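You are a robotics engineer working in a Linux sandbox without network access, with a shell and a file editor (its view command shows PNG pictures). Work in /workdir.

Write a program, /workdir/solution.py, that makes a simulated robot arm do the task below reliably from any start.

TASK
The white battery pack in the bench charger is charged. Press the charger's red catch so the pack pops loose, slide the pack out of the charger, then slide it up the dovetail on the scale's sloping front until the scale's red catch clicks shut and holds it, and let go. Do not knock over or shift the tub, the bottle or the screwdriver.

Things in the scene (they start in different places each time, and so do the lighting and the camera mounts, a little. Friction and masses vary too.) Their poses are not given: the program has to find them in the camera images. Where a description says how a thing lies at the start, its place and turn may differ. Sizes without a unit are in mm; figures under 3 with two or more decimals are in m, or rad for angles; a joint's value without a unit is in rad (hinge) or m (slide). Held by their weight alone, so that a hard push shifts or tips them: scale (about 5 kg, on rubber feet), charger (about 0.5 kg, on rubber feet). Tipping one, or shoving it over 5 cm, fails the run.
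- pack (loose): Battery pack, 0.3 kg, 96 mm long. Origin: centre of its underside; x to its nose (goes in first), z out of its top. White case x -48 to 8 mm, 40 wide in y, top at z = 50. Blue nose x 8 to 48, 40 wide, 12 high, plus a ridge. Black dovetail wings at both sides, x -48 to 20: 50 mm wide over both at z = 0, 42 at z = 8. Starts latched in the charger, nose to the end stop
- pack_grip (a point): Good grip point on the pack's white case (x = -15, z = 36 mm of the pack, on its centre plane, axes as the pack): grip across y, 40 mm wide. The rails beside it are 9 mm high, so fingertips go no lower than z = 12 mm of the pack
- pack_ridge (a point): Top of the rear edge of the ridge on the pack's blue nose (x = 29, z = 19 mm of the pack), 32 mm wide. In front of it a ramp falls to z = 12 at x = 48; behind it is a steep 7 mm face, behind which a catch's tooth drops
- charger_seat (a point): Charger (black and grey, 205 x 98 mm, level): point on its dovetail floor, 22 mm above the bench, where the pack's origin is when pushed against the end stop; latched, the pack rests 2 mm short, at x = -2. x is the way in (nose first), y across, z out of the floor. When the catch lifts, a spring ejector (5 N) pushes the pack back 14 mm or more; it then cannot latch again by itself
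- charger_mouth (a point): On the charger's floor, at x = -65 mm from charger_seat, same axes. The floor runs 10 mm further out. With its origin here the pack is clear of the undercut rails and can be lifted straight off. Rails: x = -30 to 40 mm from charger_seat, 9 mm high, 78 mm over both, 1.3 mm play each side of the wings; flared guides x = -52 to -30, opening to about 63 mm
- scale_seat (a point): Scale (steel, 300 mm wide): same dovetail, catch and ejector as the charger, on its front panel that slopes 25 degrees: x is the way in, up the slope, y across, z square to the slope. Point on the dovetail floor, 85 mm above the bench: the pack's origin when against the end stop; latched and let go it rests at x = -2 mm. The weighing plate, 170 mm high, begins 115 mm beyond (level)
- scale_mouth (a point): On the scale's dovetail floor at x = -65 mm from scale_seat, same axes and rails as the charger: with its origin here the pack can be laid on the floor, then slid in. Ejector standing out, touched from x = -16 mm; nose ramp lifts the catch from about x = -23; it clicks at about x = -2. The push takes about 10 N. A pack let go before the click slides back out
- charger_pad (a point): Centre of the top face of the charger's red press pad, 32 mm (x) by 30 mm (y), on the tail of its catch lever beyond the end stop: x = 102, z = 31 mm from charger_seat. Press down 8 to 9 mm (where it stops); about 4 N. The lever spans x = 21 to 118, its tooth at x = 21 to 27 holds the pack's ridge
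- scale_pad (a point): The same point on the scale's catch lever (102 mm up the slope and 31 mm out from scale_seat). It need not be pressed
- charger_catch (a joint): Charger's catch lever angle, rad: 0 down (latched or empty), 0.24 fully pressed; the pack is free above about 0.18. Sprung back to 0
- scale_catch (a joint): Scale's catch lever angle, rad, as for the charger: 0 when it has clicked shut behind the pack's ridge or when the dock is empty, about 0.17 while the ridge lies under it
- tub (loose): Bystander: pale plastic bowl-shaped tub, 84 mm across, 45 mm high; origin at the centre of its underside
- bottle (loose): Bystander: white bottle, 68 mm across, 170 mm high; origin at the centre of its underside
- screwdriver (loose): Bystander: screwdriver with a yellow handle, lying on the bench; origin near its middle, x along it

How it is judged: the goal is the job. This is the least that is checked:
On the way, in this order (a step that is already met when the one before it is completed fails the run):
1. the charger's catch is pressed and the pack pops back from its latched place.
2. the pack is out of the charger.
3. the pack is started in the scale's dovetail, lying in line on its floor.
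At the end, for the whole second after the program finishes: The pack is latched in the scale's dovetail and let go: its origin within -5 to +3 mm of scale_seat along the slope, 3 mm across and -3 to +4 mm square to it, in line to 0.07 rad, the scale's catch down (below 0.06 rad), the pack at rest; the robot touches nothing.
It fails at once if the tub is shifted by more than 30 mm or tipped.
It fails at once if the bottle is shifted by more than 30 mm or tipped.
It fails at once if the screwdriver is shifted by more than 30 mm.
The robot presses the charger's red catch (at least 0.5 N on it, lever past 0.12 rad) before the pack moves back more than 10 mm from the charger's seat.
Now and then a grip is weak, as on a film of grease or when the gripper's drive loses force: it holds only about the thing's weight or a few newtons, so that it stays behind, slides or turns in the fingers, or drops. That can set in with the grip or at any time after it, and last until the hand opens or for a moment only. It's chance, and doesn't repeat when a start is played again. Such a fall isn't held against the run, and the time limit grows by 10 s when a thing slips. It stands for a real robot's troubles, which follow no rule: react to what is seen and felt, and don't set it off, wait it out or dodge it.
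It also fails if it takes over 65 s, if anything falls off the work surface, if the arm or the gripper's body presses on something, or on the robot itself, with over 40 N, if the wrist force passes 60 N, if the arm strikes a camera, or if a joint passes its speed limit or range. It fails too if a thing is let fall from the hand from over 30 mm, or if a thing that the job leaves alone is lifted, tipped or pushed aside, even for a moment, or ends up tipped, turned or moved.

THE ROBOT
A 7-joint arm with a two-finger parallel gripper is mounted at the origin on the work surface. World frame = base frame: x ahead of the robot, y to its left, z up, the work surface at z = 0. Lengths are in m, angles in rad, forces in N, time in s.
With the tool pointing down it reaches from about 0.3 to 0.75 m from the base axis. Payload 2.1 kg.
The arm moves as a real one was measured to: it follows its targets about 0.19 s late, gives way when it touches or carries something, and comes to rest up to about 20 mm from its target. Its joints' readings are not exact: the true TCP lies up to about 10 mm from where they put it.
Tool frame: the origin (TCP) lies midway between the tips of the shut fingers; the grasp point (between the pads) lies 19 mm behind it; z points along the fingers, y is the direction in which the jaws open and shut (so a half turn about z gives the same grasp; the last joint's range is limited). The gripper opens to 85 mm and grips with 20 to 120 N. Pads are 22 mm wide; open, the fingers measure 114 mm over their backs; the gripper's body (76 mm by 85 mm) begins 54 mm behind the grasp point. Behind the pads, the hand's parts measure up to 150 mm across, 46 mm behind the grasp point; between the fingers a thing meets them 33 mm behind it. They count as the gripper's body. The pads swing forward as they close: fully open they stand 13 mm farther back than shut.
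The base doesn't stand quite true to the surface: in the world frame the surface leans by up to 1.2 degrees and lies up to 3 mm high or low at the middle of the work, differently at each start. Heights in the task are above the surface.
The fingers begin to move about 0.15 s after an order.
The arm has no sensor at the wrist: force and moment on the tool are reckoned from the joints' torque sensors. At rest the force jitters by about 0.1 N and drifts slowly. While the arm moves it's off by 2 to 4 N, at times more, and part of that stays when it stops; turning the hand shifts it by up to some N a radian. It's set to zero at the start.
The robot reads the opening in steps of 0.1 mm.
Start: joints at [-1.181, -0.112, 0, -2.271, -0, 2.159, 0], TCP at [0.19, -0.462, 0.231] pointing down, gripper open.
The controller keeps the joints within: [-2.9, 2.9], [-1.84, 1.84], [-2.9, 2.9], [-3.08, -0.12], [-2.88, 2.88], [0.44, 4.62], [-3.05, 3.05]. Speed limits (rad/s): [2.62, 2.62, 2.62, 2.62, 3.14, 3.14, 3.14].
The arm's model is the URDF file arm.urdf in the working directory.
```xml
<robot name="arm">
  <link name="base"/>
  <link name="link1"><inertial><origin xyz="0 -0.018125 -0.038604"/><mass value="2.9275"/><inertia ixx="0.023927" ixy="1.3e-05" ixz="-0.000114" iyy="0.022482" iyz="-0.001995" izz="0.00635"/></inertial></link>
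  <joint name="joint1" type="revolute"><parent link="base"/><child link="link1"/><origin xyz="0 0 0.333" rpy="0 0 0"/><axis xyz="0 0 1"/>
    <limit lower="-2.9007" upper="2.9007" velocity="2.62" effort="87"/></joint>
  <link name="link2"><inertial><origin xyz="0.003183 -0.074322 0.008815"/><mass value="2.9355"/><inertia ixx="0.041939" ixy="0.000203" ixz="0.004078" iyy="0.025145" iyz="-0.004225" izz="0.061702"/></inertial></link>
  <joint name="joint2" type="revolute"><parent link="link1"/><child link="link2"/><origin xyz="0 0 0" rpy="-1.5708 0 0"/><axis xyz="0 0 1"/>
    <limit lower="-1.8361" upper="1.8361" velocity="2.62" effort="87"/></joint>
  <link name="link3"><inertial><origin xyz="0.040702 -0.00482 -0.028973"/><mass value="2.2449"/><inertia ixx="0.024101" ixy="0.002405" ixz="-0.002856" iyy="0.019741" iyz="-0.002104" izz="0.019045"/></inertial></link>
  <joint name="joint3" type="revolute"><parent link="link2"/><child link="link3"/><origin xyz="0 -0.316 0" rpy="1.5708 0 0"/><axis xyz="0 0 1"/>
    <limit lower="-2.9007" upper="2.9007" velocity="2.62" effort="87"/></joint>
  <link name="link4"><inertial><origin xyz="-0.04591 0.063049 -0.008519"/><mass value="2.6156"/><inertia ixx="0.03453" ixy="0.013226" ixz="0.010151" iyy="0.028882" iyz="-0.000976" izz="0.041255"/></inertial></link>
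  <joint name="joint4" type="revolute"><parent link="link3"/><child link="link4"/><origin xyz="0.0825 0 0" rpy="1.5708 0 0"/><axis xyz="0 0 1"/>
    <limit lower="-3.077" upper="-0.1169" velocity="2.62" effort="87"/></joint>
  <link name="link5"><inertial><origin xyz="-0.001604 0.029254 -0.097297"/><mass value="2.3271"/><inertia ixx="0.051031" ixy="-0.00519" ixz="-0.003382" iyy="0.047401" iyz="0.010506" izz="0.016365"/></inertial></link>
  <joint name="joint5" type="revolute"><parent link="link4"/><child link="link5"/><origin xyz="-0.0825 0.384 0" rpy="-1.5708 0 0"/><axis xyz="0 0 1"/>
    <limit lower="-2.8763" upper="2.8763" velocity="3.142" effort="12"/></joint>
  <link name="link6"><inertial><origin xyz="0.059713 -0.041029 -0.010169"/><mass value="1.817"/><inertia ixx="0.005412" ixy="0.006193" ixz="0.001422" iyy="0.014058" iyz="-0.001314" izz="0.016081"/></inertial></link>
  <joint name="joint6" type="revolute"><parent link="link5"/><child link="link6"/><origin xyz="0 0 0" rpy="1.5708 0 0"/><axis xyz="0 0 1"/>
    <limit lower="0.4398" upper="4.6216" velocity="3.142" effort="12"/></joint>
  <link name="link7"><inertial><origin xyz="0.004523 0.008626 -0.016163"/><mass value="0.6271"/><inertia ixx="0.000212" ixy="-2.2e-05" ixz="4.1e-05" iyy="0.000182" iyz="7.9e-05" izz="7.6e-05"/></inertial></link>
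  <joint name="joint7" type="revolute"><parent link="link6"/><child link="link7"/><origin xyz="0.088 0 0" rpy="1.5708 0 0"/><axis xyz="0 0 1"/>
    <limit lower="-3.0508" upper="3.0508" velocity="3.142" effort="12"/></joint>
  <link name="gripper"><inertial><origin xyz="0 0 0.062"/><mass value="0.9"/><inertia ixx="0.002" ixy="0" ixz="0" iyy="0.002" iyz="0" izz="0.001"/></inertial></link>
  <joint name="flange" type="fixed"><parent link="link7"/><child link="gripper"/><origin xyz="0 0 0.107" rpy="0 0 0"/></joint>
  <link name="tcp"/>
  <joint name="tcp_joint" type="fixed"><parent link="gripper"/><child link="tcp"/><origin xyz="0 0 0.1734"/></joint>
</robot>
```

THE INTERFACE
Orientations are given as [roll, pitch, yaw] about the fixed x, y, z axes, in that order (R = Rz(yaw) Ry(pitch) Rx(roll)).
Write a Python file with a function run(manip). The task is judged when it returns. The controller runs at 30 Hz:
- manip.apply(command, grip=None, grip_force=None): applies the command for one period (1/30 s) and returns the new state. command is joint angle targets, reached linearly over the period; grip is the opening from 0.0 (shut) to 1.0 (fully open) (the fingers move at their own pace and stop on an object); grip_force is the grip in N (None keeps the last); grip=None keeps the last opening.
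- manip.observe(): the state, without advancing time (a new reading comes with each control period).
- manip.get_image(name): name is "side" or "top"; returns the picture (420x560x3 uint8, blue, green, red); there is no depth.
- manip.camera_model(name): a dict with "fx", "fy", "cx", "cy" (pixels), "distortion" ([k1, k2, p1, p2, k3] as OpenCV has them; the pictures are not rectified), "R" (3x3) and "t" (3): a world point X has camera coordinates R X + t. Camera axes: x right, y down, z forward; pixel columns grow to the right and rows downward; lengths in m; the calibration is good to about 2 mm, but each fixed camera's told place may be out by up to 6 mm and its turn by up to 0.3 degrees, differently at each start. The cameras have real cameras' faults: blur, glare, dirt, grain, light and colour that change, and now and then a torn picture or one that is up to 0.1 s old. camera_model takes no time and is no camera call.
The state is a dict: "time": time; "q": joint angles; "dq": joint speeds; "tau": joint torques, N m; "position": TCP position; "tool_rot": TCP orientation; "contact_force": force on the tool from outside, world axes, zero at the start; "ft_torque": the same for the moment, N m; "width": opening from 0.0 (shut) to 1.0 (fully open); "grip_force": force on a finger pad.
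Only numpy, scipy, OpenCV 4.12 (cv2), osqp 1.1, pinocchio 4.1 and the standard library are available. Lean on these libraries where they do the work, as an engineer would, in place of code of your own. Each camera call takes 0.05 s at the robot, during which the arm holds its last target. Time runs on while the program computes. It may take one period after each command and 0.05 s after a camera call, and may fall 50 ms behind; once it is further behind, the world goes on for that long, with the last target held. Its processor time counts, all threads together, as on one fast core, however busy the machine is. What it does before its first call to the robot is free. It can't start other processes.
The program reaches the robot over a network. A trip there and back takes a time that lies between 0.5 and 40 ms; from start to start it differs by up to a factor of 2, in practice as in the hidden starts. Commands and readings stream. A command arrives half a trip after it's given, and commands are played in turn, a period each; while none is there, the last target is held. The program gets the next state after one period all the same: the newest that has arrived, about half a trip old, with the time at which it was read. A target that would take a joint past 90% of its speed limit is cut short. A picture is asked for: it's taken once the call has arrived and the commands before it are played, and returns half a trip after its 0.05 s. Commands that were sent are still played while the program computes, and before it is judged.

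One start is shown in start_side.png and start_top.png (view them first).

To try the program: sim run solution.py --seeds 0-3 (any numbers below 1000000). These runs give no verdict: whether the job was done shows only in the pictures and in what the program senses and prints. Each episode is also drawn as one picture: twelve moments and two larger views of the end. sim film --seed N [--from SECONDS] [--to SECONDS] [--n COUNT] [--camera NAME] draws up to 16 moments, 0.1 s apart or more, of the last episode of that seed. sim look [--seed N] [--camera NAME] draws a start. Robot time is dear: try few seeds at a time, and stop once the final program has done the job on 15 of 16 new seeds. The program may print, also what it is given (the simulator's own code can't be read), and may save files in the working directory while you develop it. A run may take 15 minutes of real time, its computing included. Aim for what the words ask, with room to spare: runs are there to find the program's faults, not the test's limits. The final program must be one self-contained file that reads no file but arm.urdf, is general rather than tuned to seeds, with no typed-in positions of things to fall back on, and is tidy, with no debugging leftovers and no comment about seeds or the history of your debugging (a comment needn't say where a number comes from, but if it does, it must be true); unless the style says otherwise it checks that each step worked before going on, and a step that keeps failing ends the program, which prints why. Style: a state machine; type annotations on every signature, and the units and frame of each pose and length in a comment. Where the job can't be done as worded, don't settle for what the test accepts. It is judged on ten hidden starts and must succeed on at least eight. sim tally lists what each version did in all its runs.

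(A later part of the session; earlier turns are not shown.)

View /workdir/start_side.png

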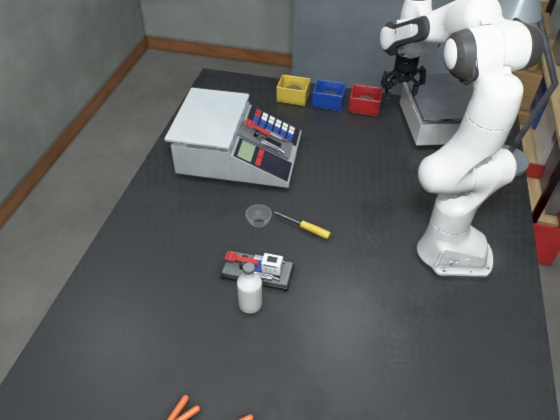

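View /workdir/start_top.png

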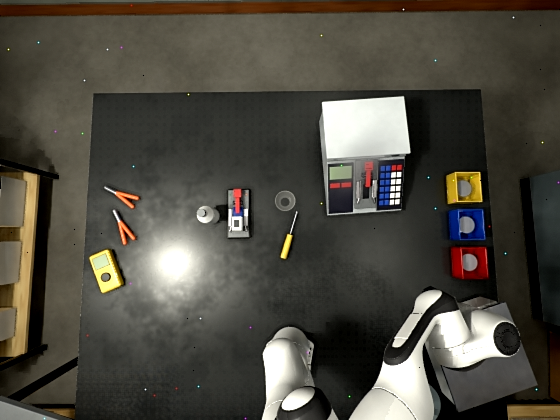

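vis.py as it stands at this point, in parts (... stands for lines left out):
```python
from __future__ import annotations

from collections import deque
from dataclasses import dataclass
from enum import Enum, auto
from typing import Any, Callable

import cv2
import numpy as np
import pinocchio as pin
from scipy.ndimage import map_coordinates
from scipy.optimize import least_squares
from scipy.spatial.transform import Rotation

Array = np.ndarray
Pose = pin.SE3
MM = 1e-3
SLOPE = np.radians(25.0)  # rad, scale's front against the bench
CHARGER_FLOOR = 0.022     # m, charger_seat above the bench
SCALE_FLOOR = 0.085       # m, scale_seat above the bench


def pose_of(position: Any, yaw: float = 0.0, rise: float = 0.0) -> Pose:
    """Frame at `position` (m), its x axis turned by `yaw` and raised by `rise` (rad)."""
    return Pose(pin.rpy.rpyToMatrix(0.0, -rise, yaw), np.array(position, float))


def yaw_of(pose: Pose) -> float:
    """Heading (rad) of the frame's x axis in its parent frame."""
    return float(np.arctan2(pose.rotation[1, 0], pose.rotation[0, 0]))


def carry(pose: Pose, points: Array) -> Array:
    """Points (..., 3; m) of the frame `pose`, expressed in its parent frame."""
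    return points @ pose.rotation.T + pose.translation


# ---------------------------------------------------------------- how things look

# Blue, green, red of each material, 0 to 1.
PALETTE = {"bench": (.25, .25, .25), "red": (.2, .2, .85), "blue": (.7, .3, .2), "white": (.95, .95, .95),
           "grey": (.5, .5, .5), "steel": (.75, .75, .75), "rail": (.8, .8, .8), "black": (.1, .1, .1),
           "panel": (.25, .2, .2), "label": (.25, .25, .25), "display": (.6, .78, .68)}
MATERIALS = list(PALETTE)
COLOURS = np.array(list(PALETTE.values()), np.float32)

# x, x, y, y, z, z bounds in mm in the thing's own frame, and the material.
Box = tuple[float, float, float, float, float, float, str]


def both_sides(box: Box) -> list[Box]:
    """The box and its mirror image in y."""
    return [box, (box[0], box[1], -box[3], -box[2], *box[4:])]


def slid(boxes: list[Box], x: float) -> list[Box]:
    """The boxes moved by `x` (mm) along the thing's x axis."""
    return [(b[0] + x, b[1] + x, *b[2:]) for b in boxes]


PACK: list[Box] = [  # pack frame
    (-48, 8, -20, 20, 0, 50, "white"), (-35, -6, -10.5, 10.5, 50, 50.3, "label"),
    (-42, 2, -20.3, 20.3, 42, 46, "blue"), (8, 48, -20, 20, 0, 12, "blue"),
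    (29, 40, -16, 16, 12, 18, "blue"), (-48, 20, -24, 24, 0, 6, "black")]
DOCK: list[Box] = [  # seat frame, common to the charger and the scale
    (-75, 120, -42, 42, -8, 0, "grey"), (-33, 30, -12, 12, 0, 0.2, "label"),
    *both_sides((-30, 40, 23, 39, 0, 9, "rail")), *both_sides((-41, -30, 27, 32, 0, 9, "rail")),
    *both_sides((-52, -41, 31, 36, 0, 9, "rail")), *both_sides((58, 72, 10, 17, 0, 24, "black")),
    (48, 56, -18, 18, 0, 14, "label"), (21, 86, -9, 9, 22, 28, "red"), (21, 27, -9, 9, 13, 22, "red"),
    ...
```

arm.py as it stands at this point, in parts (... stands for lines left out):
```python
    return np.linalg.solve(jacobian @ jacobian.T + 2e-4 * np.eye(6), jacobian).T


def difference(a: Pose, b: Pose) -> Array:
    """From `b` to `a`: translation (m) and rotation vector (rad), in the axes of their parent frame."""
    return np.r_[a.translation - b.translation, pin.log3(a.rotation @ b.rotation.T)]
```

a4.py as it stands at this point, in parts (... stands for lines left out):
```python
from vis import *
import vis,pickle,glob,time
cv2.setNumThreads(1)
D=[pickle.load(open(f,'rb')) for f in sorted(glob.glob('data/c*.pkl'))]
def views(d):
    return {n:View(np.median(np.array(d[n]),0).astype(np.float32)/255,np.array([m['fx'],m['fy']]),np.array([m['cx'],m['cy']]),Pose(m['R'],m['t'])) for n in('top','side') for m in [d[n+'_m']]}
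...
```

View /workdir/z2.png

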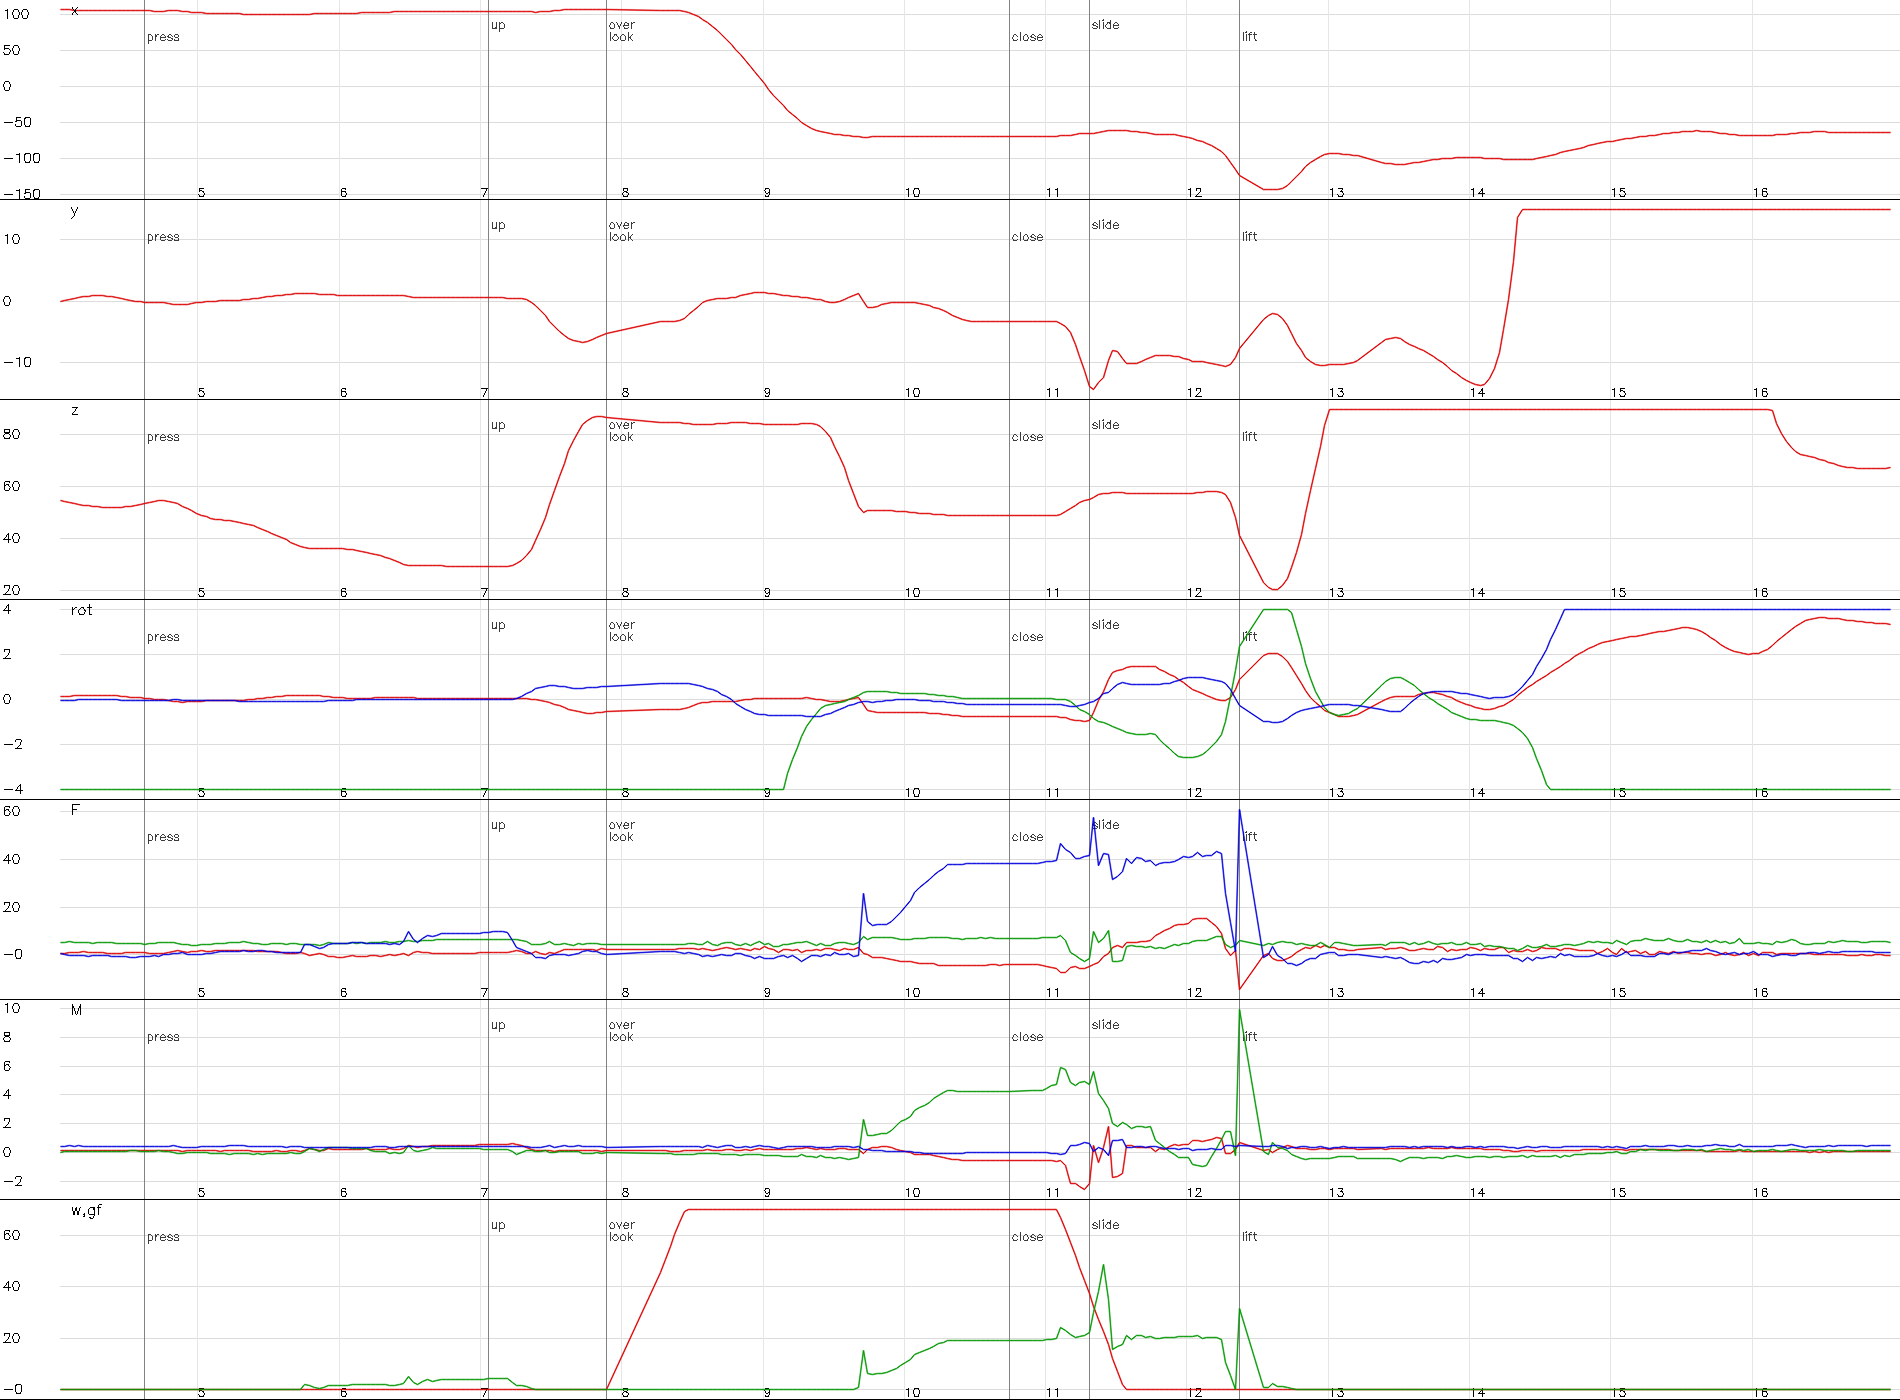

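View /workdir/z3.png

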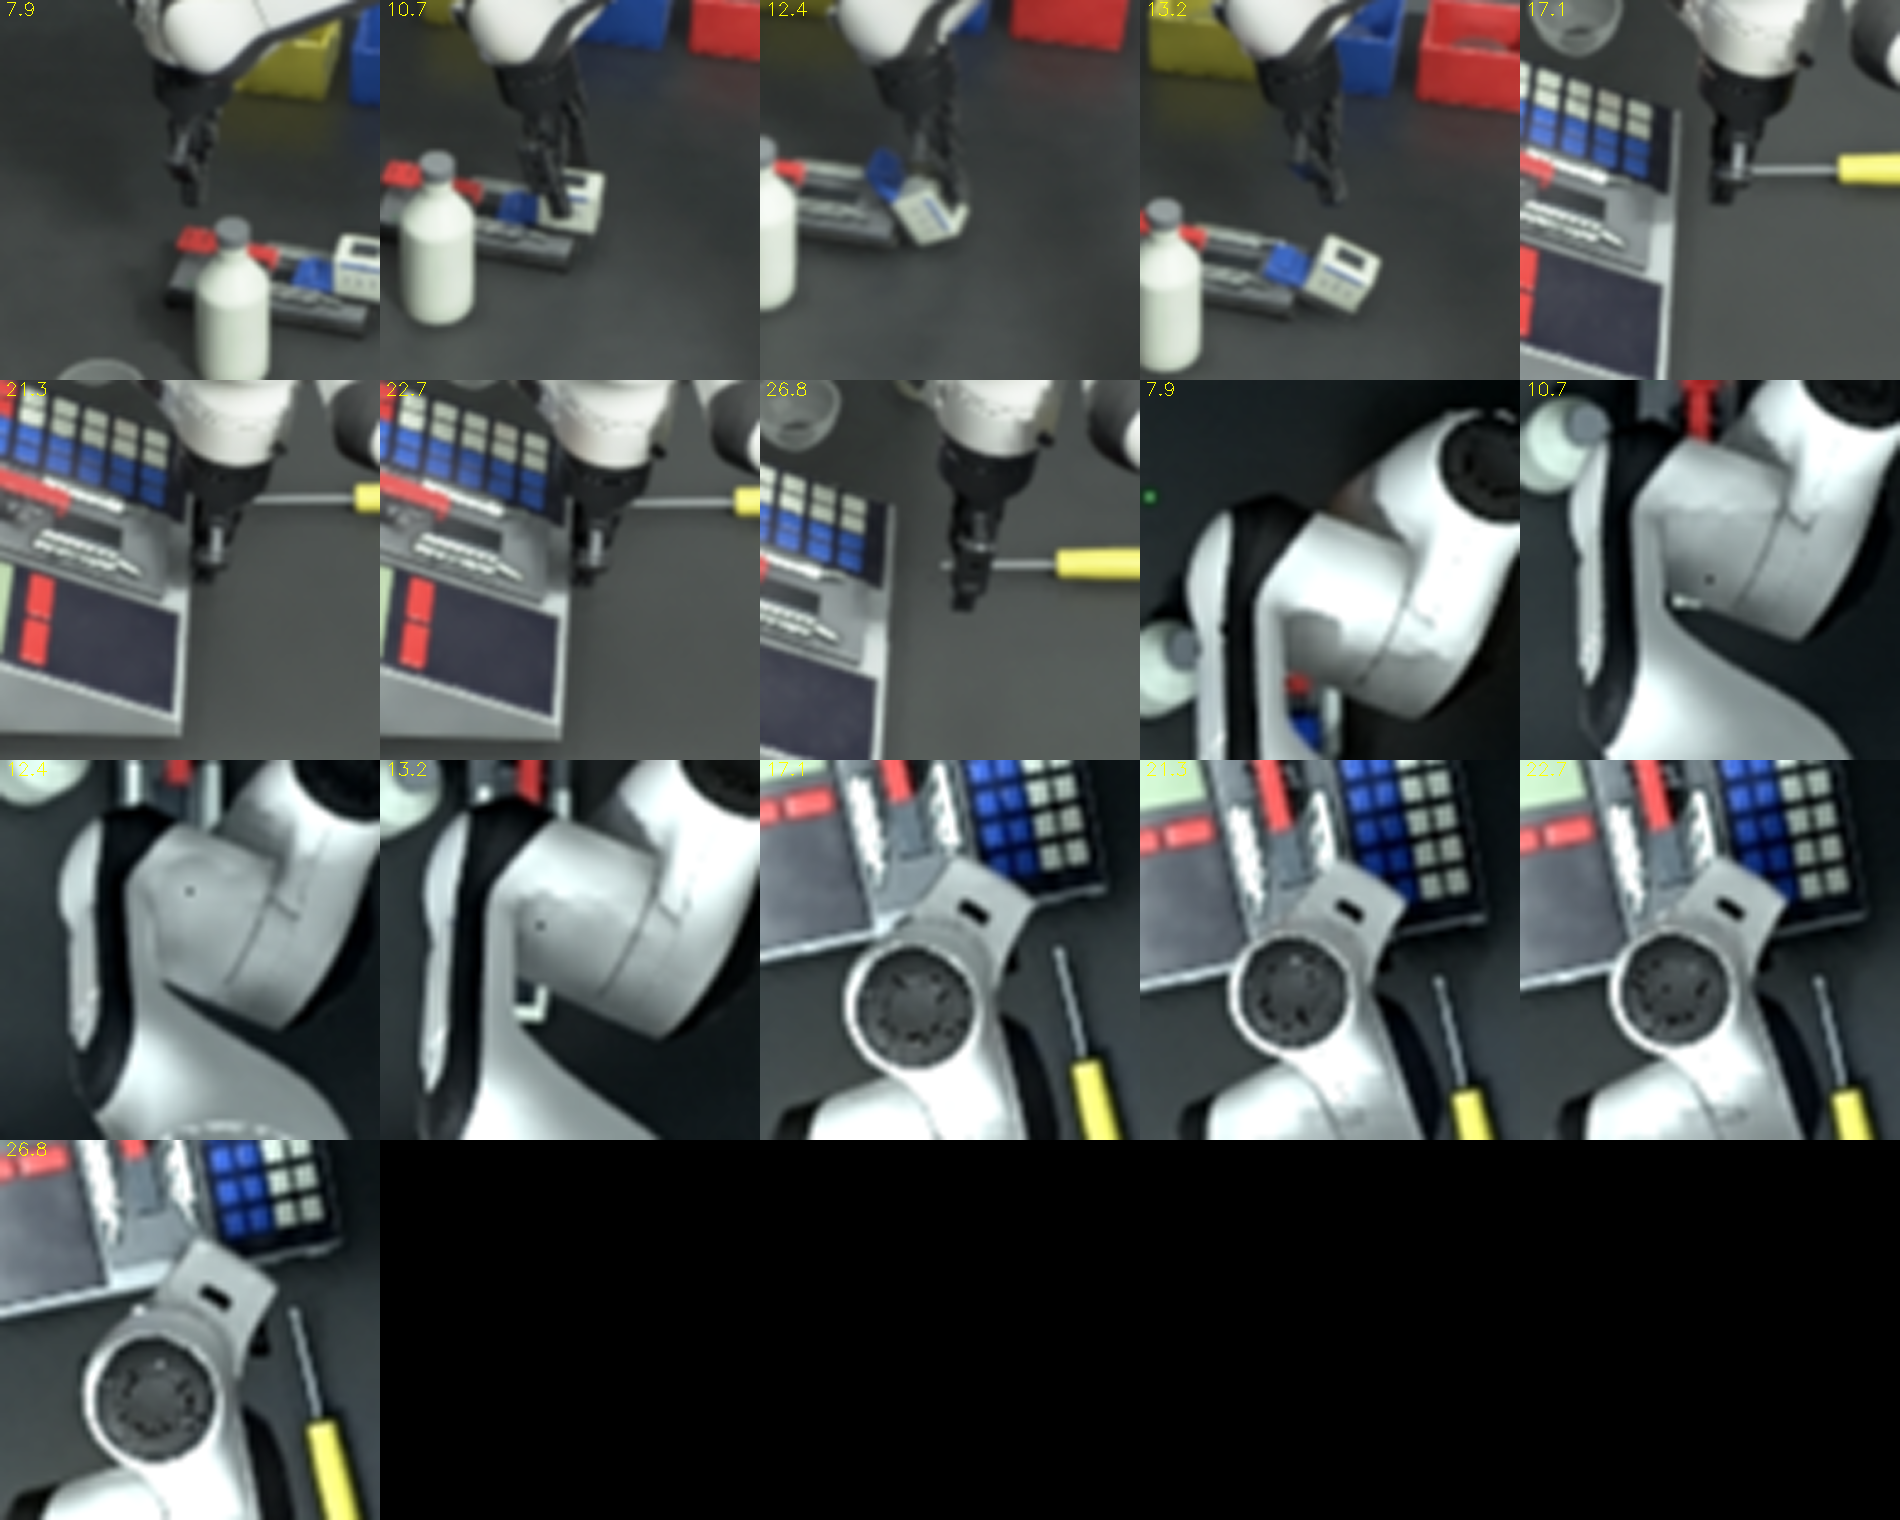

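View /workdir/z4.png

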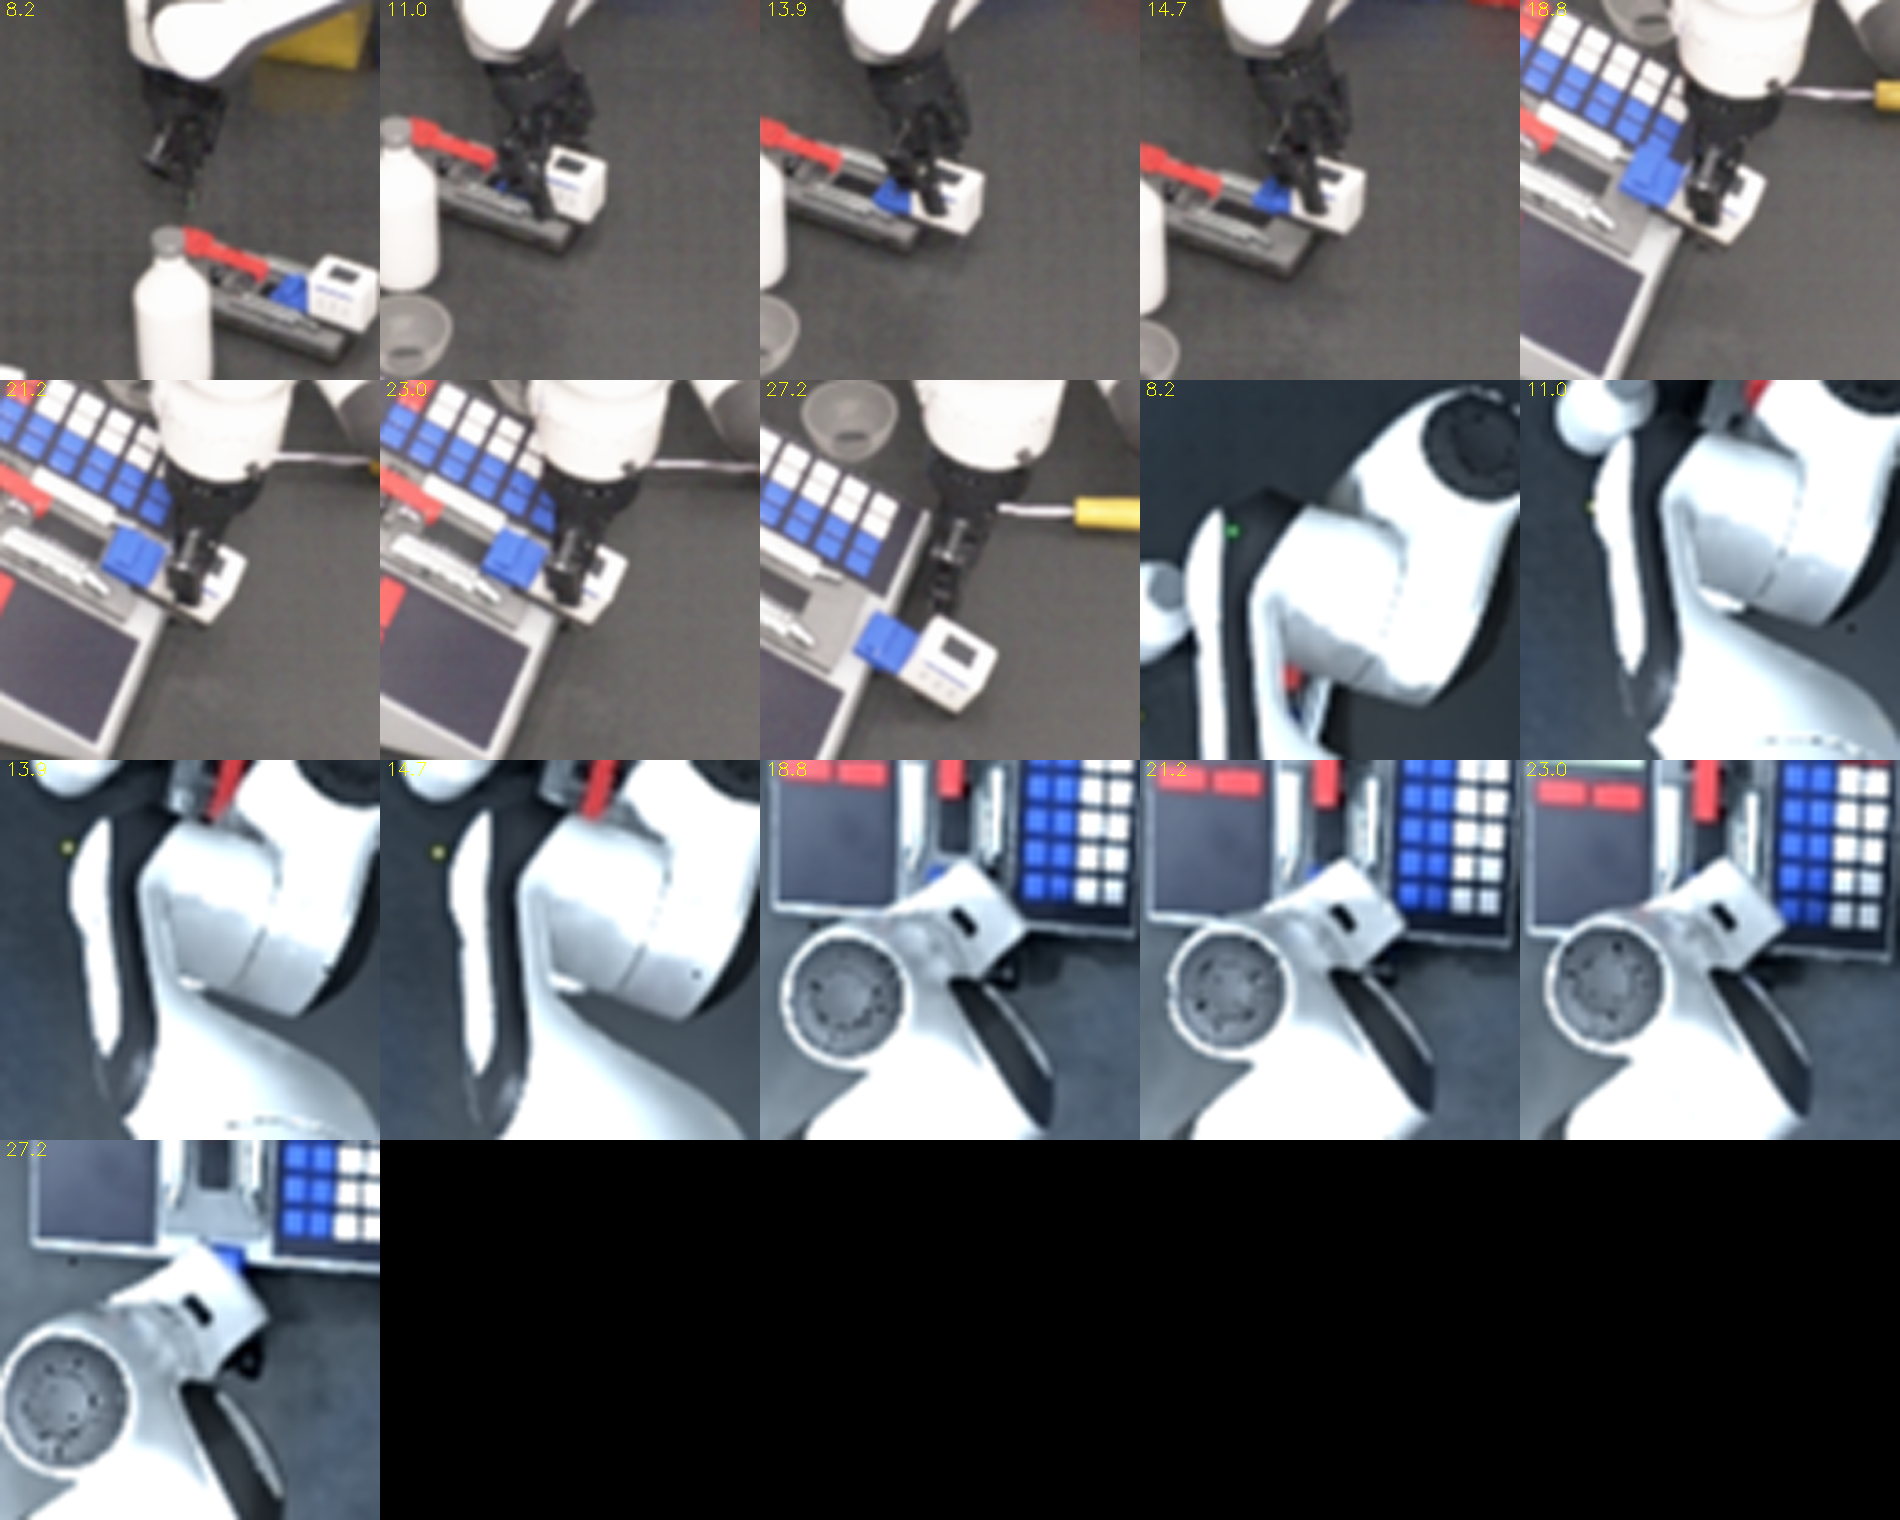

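```bash
cd /workdir; cp vis.py vis0.py; python3 - <<'E'
s=open('vis.py').read()
a=s.index('def pose_of'); b=s.index('# ---------------------------------------------------------------- how things look')
s=s[:a]+'''def pose_of(position: Any, yaw: float = 0.0, rise: float = 0.0) -> Pose:
    """Frame at `position` (m, parent frame), its x axis turned by `yaw` and raised by `rise` (rad)."""
    return Pose(pin.rpy.rpyToMatrix(0.0, -rise, yaw), np.array(position, float))


def yaw_of(pose: Pose) -> float:
    """Heading (rad) of the frame's x axis in its parent frame."""
    return float(np.arctan2(pose.rotation[1, 0], pose.rotation[0, 0]))


def rise_of(pose: Pose) -> float:
    """Angle (rad) by which the frame's x axis is raised in its parent frame."""
    return float(np.arctan2(pose.rotation[2, 0], pose.rotation[2, 2]))


def at_height(pose: Pose, z: float) -> Pose:
    """`pose` with its origin at height `z` (m, parent frame)."""
    return Pose(pose.rotation, np.r_[pose.translation[:2], z])


def placed(pose: Pose, points: Array) -> Array:
    """Points (..., 3; m) of the frame `pose`, expressed in its parent frame."""
    return points @ pose.rotation.T + pose.translation


def difference(a: Pose, b: Pose) -> Array:
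    """From `b` to `a`: translation (m) and rotation vector (rad), in the axes of their parent frame."""
    return np.r_[a.translation - b.translation, pin.log3(a.rotation @ b.rotation.T)]


def displaced(pose: Pose, change: Array) -> Pose:
    """`pose` after `change`, a translation (m) and rotation vector (rad) in the axes of its parent frame."""
    return Pose(pin.exp3(change[3:]) @ pose.rotation, pose.translation + change[:3])


'''+s[b:]
a=s.index('def slid'); b=s.index('PACK: list')
s=s[:a]+'''def slid(boxes: list[Box], x: float) -> list[Box]:
    """The boxes moved by `x` (mm) along the thing's x axis."""
    return [(b[0] + x, b[1] + x, *b[2:]) for b in boxes]


def drum(radius: float, low: float, high: float, material: str) -> list[Box]:
    """Boxes that make up an upright cylinder about the thing's z axis (mm)."""
    return [(-a * radius, a * radius, -b * radius, b * radius, low, high, material)
            for a, b in ((.98, .3), (.86, .58), (.58, .86), (.3, .98))]


'''+s[b:]
s=s[:s.index('def cast')].rstrip()+'''
BOTTLE: list[Box] = [*drum(34, 0, 118, "white"), *drum(29, 118, 130, "white"), *drum(20, 130, 141, "white"),
                     *drum(13, 141, 155, "white"), *drum(16, 155, 170, "grey")]
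HAND: list[Box] = [  # tool frame, fingers on the pack
    *both_sides((-11, 11, 20, 32, -42, -2, "black")), *both_sides((-13, 13, 28, 48, -56, -36, "black")),
    *both_sides((-14, 14, 40, 68, -95, -52, "black")), *both_sides((-19, 19, 10, 42, -100, -50, "black")),
    (-38, 38, -42, 42, -170, -85, "black")]

Body = tuple[list[Box], Pose]  # a thing's boxes and its pose (world frame, m)


def corners(boxes: list[Box]) -> Array:
    """All corners of the boxes (n, 3; m, thing's frame)."""
    return MM * np.array([(x, y, z) for b in boxes for x in b[0:2] for y in b[2:4] for z in b[4:6]])


def cast(body: Body, origins: Array, rays: Array) -> tuple[Array, Array]:
    """Cast rays (n, 3; world frame, m). Per ray: the range (inf on a miss) and the face, 3 * material + axis."""
    boxes, pose = body
    inverse = (1.0 / (rays @ pose.rotation + 1e-9)).T.astype(np.float32, order="C")
    start = placed(pose.inverse(), np.atleast_2d(origins)).T.astype(np.float32, order="C")
    depth, face = np.full(len(rays), np.inf, np.float32), np.zeros(len(rays), int)
    for box in boxes:
        bounds = np.array(box[:6], np.float32)[:, None] * MM
        low, high = (bounds[0::2] - start) * inverse, (bounds[1::2] - start) * inverse
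        entries = np.minimum(low, high)
        entry = entries.max(0)
        hit = np.flatnonzero((entry < np.maximum(low, high).min(0)) & (entry < depth))
        depth[hit], face[hit] = entry[hit], 3 * MATERIALS.index(box[6]) + entries[:, hit].argmax(0)
    return depth, face


def opponent(colours: Array) -> Array:
    """Redness, blueness and (weighted down) brightness of blue-green-red values."""
    return colours @ np.array([[0, 1, .12], [-1, -1, .12], [1, 0, .12]], np.float32)


def detail(picture: Array) -> Array:
    """A picture without its grain and its broad shading."""
    return cv2.GaussianBlur(picture, (0, 0), 0.8) - cv2.GaussianBlur(picture, (0, 0), 5.0)


# ---------------------------------------------------------------- finding things in pictures

@dataclass
class View:
    """A picture without lens distortion, and the pinhole camera that took it."""
    image: Array       # opponent colours
    focal: Array       # px
    centre: Array      # px
    from_world: Pose   # world frame in the camera frame, m

    def project(self, points: Array) -> Array:
        """Pixels (column, row) of points (..., 3; world frame, m)."""
        local = placed(self.from_world, points)
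        return local[..., :2] / local[..., 2:] * self.focal + self.centre

    def sample(self, points: Array) -> Array:
        """Colours (m, n, 3) seen at points (m, n, 3; world frame, m)."""
        return cv2.remap(self.image, self.project(points).astype(np.float32), None, cv2.INTER_LINEAR,
                         borderMode=cv2.BORDER_REPLICATE)


class Patch:
    """A thing's expected look in one view, for scoring poses near the one it was drawn at."""

    PITCH = 0.87  # px between points, off the pixel grid so that no shift is favoured
    FINE = 3      # rays per point, each way

    def __init__(self, view: View, body: Body, scenery: Sequence[Body], screens: Sequence[Body]) -> None:
        """Draw `body` among the `scenery`, leaving out whatever one of the `screens` hides."""
        self.view = view
        outline = view.project(placed(body[1], corners(body[0])))
        first = outline.min(0) - 3
        cols, rows = ((outline.max(0) + 4 - first) / self.PITCH).astype(int)
        grid = np.stack(np.meshgrid(np.arange(cols * self.FINE), np.arange(rows * self.FINE)), -1)
        pixels = first + grid * self.PITCH / self.FINE
        eye = view.from_world.inverse()
        rays = np.dstack([(pixels - view.centre) / view.focal, np.ones(pixels.shape[:2])]) @ eye.rotation.T
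        depths, faces = map(np.array, zip(*(cast(b, eye.translation, rays.reshape(-1, 3))
                                            for b in (body, *scenery, *screens))))
        nearest = depths.argmin(0)
        face = np.take_along_axis(faces, nearest[None], 0)[0]

        def soften(layer: Array) -> Array:
            layer = layer.reshape(rays.shape[:2]).astype(np.float32)
            return cv2.GaussianBlur(cv2.resize(layer, (cols, rows), interpolation=cv2.INTER_AREA), (0, 0), 0.75)

        hit = np.isfinite(depths[0]) & (nearest == 0)
        cover = soften(hit)
        keep = (cover > 0.02) & (soften(nearest > len(scenery)) < 0.05)
        depth = soften(np.where(hit, depths[0], 0.0))[keep] / cover[keep]
        middle = self.FINE // 2
        points = eye.translation + rays[middle::self.FINE, middle::self.FINE][keep] * depth[:, None]
        self.points = placed(body[1].inverse(), points)  # m, thing's frame
        kinds = np.unique(face)
        self.shares = np.stack([soften(face == kind)[keep] for kind in kinds], 1)
        self.colours = opponent(self.shares @ COLOURS[kinds // 3])
        self.weights = np.ones((len(points), 1))

    def likeness(self, poses: Sequence[Pose]) -> Array:
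        """Correlation of the view with the thing's nominal colours, at each of `poses` (world frame, m)."""
        stride = len(self.points) // 500 + 1
        seen = self.view.sample(np.array([placed(pose, self.points[::stride]) for pose in poses]))
        seen = (seen - seen.mean(1, keepdims=True)).reshape(len(poses), -1)
        drawn = (self.colours[::stride] - self.colours[::stride].mean(0)).ravel()
        return seen @ drawn / (np.linalg.norm(seen, axis=1) * np.linalg.norm(drawn) + 1e-9)

    def misfit(self, pose: Pose) -> Array:
        """What is left (n, 3) at `pose` (world frame, m) once each face has its best colour in this light."""
        seen = self.view.sample(placed(pose, self.points)[None])[0]
        weighted = self.shares * self.weights ** 2
        tints = np.linalg.solve(weighted.T @ self.shares + 1e-3 * np.eye(weighted.shape[1]), weighted.T @ seen)
        return (seen - self.shares @ tints) / (seen.std(0).sum() + 1e-6)

    def distrust_outliers(self, pose: Pose) -> None:
        """Weigh down the points that fit badly at `pose` (world frame, m): glare, dirt, things in front."""
        size = np.linalg.norm(self.misfit(pose), axis=1, keepdims=True)
        self.weights = 1.0 / np.sqrt(1.0 + (size / (2.0 * np.median(size) + 1e-6)) ** 2)


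# Ways in which a pose may be changed: one search step of each, as a translation (m) and rotation vector (rad).
STEPS = dict(zip(("x", "y", "z", "roll", "pitch", "yaw"), np.diag([0.003] * 3 + [0.1] * 3)))


def align(views: Sequence[View], body: Body, axes: Array, freedom: dict[str, int],
          scenery: Sequence[Body] = (), screens: Sequence[Body] = (), rounds: int = 2) -> tuple[Pose, float]:
    """The pose (world frame, m) near the body's own that fits the views best, and its likeness (up to 1).

    `freedom` names the STEPS along and about `axes` (columns, world frame) that are open, and how many of
    each are searched either way before the best is refined.
    """
    boxes, pose = body
    basis = np.array([np.r_[axes @ STEPS[way][:3], axes @ STEPS[way][3:]] for way in freedom])
    patches: list[Patch] = []
    for turn in range(rounds):
        patches = [p for p in (Patch(v, (boxes, pose), scenery, screens) for v in views) if len(p.points) >= 40]
        if not patches:
            return pose, 0.0
        if turn == 0:
            trials = [displaced(pose, np.array(s) @ basis) for s in product(*(range(-n, n + 1) for n in freedom.values()))]
            pose = trials[int(np.argmax(sum(p.likeness(trials) for p in patches)))]

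        def misfit(steps: Array) -> Array:
            return np.concatenate([(p.misfit(displaced(pose, steps @ basis)) * p.weights).ravel() for p in patches])

        def slopes(steps: Array) -> Array:
            return np.stack([misfit(steps + d) - misfit(steps - d) for d in 0.2 * np.eye(len(basis))], 1) / 0.4

        for patch in patches:
            patch.distrust_outliers(pose)
        fit = least_squares(misfit, np.zeros(len(basis)), slopes, (-2.0, 2.0), max_nfev=5, ftol=2e-3)
        pose = displaced(pose, fit.x @ basis)
    return pose, float(np.mean([p.likeness([pose])[0] for p in patches]))


def search(view: View, body: Body, yaws: Array, count: int) -> list[Pose]:
    """The `count` likeliest poses (world frame, m) in the overhead view of a body moved about level and turned.

    The body is given over the world's origin, at its height and tilt.
    """
    cell = 0.004  # m
    outline = placed(body[1], corners(body[0]))
    middle = (outline.min(0) + outline.max(0)) / 2
    half = int(np.linalg.norm((outline - middle)[:, :2], axis=1).max() / cell) + 4
    offsets = (np.arange(4 * half + 2) - 2 * half - 0.5) * cell / 2
    above = np.stack(np.broadcast_arrays(middle[0] + offsets[:, None], middle[1] + offsets, 1.0), -1).reshape(-1, 3)
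    depth, face = cast(body, above, np.tile([0.0, 0.0, -1.0], (len(above), 1)))
    drawn = opponent(COLOURS[face // 3] - COLOURS[0]).reshape(len(offsets), len(offsets), 3)
    drawn = cv2.resize(drawn, None, fx=0.5, fy=0.5, interpolation=cv2.INTER_AREA)
    xs, ys = np.arange(0.15, 0.85, cell), np.arange(-0.6, 0.6, cell)  # m, world frame: within the arm's reach
    height = 1.0 - np.median(depth[np.isfinite(depth)])
    plan = detail(view.sample(np.stack(np.broadcast_arrays(xs[:, None], ys, height), -1)))
    energy = cv2.GaussianBlur((plan ** 2).sum(2), (0, 0), half / 2)
    plan = cv2.copyMakeBorder(plan, half, half, half, half, cv2.BORDER_CONSTANT)
    turned = (cv2.warpAffine(drawn, cv2.getRotationMatrix2D((half, half), np.degrees(yaw), 1.0), drawn.shape[:2])
              for yaw in yaws)
    scores = np.array([cv2.matchTemplate(plan, detail(template), cv2.TM_CCORR) for template in turned])
    best = scores.max(0) / np.sqrt(energy + np.median(energy))
    found = []
    for _ in range(count):
        row, col = np.unravel_index(best.argmax(), best.shape)
        yaw = yaws[scores[:, row, col].argmax()]
        found.append(pose_of((xs[row], ys[col], 0.0), yaw) * pose_of((-middle[0], -middle[1], 0.0)) * body[1])
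        cv2.circle(best, (int(col), int(row)), 10, -np.inf, -1)
    return found


class Fault(Exception):
    """The job cannot go on."""


@dataclass
class Layout:
    """Where things stand, as the cameras see it (world frame, m)."""
    bench: Pose          # carries the ideal bench, z = 0, onto the true one
    charger: Pose        # charger_seat
    scale: Pose          # scale_seat
    bottle: Pose | None  # centre of its underside, if it was made out

    @property
    def scenery(self) -> list[Body]:
        """The two docks."""
        return [(CHARGER, self.charger), (SCALE, self.scale)]

    @property
    def screens(self) -> list[Body]:
        """What may stand between a camera and the pack."""
        return [] if self.bottle is None else [(BOTTLE, self.bottle)]


def level_distance(a: Pose, b: Pose) -> float:
    """Distance (m) between two origins in the world frame, heights aside."""
    return float(np.linalg.norm((a.translation - b.translation)[:2]))


def on_scale(scale: Pose, pose: Pose) -> bool:
    """Whether the origin of `pose` lies over the scale whose seat is at `scale` (both world frame, m)."""
    x, y, _ = pose_of(scale.translation, yaw_of(scale)).actInv(pose.translation)
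    return -0.09 < x < 0.38 and abs(y) < 0.16


def reconcile(views: Sequence[View], sightings: Sequence[Sequence[Pose]]) -> tuple[Pose, list[Pose]]:
    """Make the views agree on the docks, each sighted in every view as if on a true bench (world frame, m).

    The disagreement is shared between the camera mounts, which are corrected in place, and the bench's lean
    and height, by how far each may be out. Returns the bench's pose and the docks' (world frame, m).
    """
    marks = np.array([[-0.04, 0.0, 0.01], [0.08, 0.0, 0.01]])  # m, seat frame
    pixels = [[v.project(placed(pose, marks)) for v, pose in zip(views, seen)] for seen in sightings]
    spread = np.r_[np.tile([0.0035] * 3 + [0.0025] * 3, 2), 0.0017, 0.01, 0.01, np.tile([0.1, 0.1, 1.0], 2)]  # m, rad
    middle = pose_of((0.5, 0.0, 0.0))

    def unpack(units: Array) -> tuple[list[View], Pose, list[Pose]]:
        mounts, lean, shifts = np.split(units * spread, [12, 15])
        cameras = [replace(v, from_world=displaced(v.from_world.inverse(), change).inverse())
                   for v, change in zip(views, mounts.reshape(2, 6))]
        bench = displaced(middle, np.r_[0.0, 0.0, lean, 0.0]) * middle.inverse()
        return cameras, bench, [bench * displaced(seen[0], np.array([x, y, 0.0, 0.0, 0.0, turn]))
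                                for seen, (x, y, turn) in zip(sightings, shifts.reshape(2, 3))]

    def misfit(units: Array) -> Array:
        cameras, _, docks = unpack(units)
        errors = [(camera.project(placed(dock, marks)) - seen) / noise for dock, row in zip(docks, pixels)
                  for camera, seen, noise in zip(cameras, row, (0.2, 0.4))]
        return np.r_[np.ravel(errors), units]

    cameras, bench, docks = unpack(least_squares(misfit, np.zeros(len(spread))).x)
    for view, camera in zip(views, cameras):
        view.from_world = camera.from_world
    return bench, docks


def survey(top: View, side: View) -> Layout | None:
    """Find the scale, the charger with the pack in it, and the bottle; None if a dock is not made out."""
    level = np.eye(3)
    yaws = np.radians(np.arange(-42, 43, 7))  # the docks face the robot
    near, far = {"x": 2, "y": 2, "yaw": 0}, {"x": 7, "y": 8, "yaw": 0}
    loaded = CHARGER + slid(PACK, LATCHED_X / MM)

    def best(boxes: list[Box], guesses: Sequence[Pose], freedom: dict[str, int]) -> tuple[Pose, float]:
        fits = [align([top], (boxes, guess), level, freedom, rounds=1 + (boxes is loaded)) for guess in guesses]
        return max(fits, key=lambda fit: fit[1], default=(Pose.Identity(), 0.0))

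    scale, sure = best(SCALE, search(top, (SCALE, pose_of((0, 0, SCALE_FLOOR), 0.0, SLOPE)), yaws, 1), near)
    guesses = search(top, (loaded, pose_of((0, 0, CHARGER_FLOOR))), yaws, 5)
    charger, also_sure = best(loaded, [g for g in guesses if not on_scale(scale, g)][:2], near)
    if min(sure, also_sure) < 0.5:
        return None
    scale_side, sure = align([side], (SCALE, scale), level, far, rounds=1)
    skew = np.r_[scale_side.translation - scale.translation, np.zeros(3)]  # m, how the side view differs from the top

    def bottle_fit(guess: Pose) -> tuple[float, Pose, Pose]:
        above, a = align([top], (BOTTLE, guess), level, {"x": 1, "y": 1}, rounds=1)
        beside, b = align([side], (BOTTLE, displaced(above, skew)), level, {"x": 2, "y": 5}, [(loaded, displaced(charger, skew))], rounds=1)
        return min(a, b), above, beside

    guesses = [g for g in search(top, (BOTTLE, Pose.Identity()), np.zeros(1), 14)
               if not on_scale(scale, g) and 0.075 < level_distance(g, charger) < 0.25]
    bottle_sure, bottle, bottle_side = max(map(bottle_fit, guesses[:3]), key=lambda fit: fit[0], default=(0.0, None, None))
    screens = [(BOTTLE, bottle_side)] if bottle_sure > 0.5 else []
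    charger_side, also_sure = align([side], (loaded, displaced(charger, skew)), level, {"x": 3, "y": 7, "yaw": 0}, screens=screens)
    print(sure,also_sure,bottle_sure,end=' ') #DBG
    if min(sure, also_sure) < 0.5:
        return None
    bench, docks = reconcile([top, side], [(charger, charger_side), (scale, scale_side)])
    return Layout(bench, *docks, docks[0] * charger.inverse() * bottle if screens else None)
'''
s=s.replace("from dataclasses import dataclass","from dataclasses import dataclass, replace").replace("from typing import Any, Callable","from itertools import product\nfrom typing import Any, Callable, Sequence").replace("from scipy.ndimage import map_coordinates\n","").replace("from scipy.spatial.transform import Rotation\n","")
s=s.replace("SCALE_FLOOR = 0.085       # m, scale_seat above the bench\n","SCALE_FLOOR = 0.085       # m, scale_seat above the bench\nLATCHED_X = -0.002        # m, seat frame: the pack's origin when latched\n")
open('vis.py','w').write(s)
s=open('arm.py').read(); s=s[:s.index('def difference')].rstrip()+'\n'; open('arm.py','w').write(s)
E
cat > a8.py <<'E'
from vis import *
import pickle,glob,time,lg,sys
cv2.setNumThreads(1); np.set_printoptions(precision=1,suppress=True,linewidth=200)
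def mk(ims,m): return View(opponent(np.median(np.array(ims),0).astype(np.float32)/255),np.array([m['fx'],m['fy']]),np.array([m['cx'],m['cy']]),Pose(m['R'],m['t']))
if __name__=='__main__':
  for f in sorted(glob.glob('data/c*.pkl')):
    d=pickle.load(open(f,'rb')); t=time.process_time(); V=[mk(d[n][:3],d[n+'_m']) for n in('top','side')]
    L=survey(*V); print('t %.2f'%(time.process_time()-t),L.charger.translation*1e3,L.scale.translation*1e3,np.degrees([yaw_of(L.charger),yaw_of(L.scale)]),np.degrees(pin.log3(L.bench.rotation)),L.bottle and L.charger.actInv(L.bottle.translation)*1e3)
E
export OMP_NUM_THREADS=1 OPENBLAS_NUM_THREADS=1; sed -i 's/print(sure,also_sure,bottle_sure,end/print("%.2f %.2f %.2f"%(sure,also_sure,bottle_sure),end/' vis.py; python3 a8.py
```

```text
0.96 0.94 0.26 t 1.25 [464.3 328.4  27.3] [ 539.9 -227.6   81.1] [  7.7 -11.5] [ 0.9  0.3 -0. ] None
0.94 0.94 0.76 t 1.13 [ 522.1 -316.8   24.7] [598.7 163.4  83.5] [-3.7 11.2] [-0.5  0.1  0. ] [ 29.7 122.4 -22. ]
0.93 0.88 0.69 t 1.00 [ 443.4 -237.4   22.5] [532.9 275.1  84.2] [-12.1   4.5] [-0.2 -0.4  0. ] [ 14.  127.3 -22. ]
0.91 0.83 0.44 t 0.86 [502.1 177.5  23.6] [ 605.4 -331.8   81.6] [-11.8  -8.6] [ 0.5  0.2 -0. ] None
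0.95 0.89 0.43 t 0.87 [453.5 193.2  25.3] [ 522.5 -348.5   78.9] [-15.1  -8.5] [ 1.  0. -0.] None
0.94 0.97 0.77 t 1.01 [ 548.7 -244.6   21.4] [601.3 215.4  86.7] [-15.5  -2.2] [ 0.2 -0.5  0. ] [ 42.6 129.1 -22. ]
0.93 0.88 0.42 t 0.90 [546.7 276.7  23.4] [ 612.8 -247.    83.7] [-5.2 -1.6] [0.3 0.  0. ] None
0.95 0.95 0.66 t 0.92 [ 426.5 -298.9   20.3] [495.2 187.1  86. ] [10.  -6.2] [ 0.3  0.1 -0. ] [  3.2 122.  -22. ]
0.92 0.87 0.48 t 0.85 [486.7 149.4  22.1] [ 545.8 -304.4   85.3] [-3.3  7.1] [-0.  -0.1 -0. ] None
0.95 0.95 0.61 t 0.83 [ 461.  -286.1   24. ] [538.5 260.6  82. ] [14.4  6.9] [-0.5  0.2  0. ] [ 35.3 138.4 -22. ]
0.96 0.92 0.50 t 0.88 [495.2 272.6  25. ] [ 602.8 -235.8   81.5] [12.1 -7.5] [0.7 0.2 0. ] [ 27.3 123.5 -22. ]
0.85 0.93 0.60 t 0.90 [426.1 268.   22.5] [ 510.7 -277.1   84.3] [-12.8  -8.1] [ 0.1 -0.1  0. ] [ -9.4 112.4 -22. ]
0.90 0.56 0.30 t 0.88 [ 482.6 -298.8   25.4] [572.6 146.2  83.1] [-13.1  -6.8] [-0.6  0.2 -0. ] None
0.96 0.94 0.79 t 0.89 [ 512.  -328.2   22.1] [559.2 168.4  84.8] [-17.7  -5.4] [-0.   0.1 -0. ] [  0.8 130.2 -22. ]
0.93 0.72 0.46 t 0.84 [ 471.1 -368.1   24.7] [545.6 156.7  83.9] [7.3 8.8] [-0.4  0.  -0. ] None
0.92 0.86 0.51 t 0.82 [ 447.1 -284.2   20.2] [526.  184.   86.1] [-11.9   4.7] [ 0.3 -0.1 -0. ] [  7.5 118.5 -22. ]
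```

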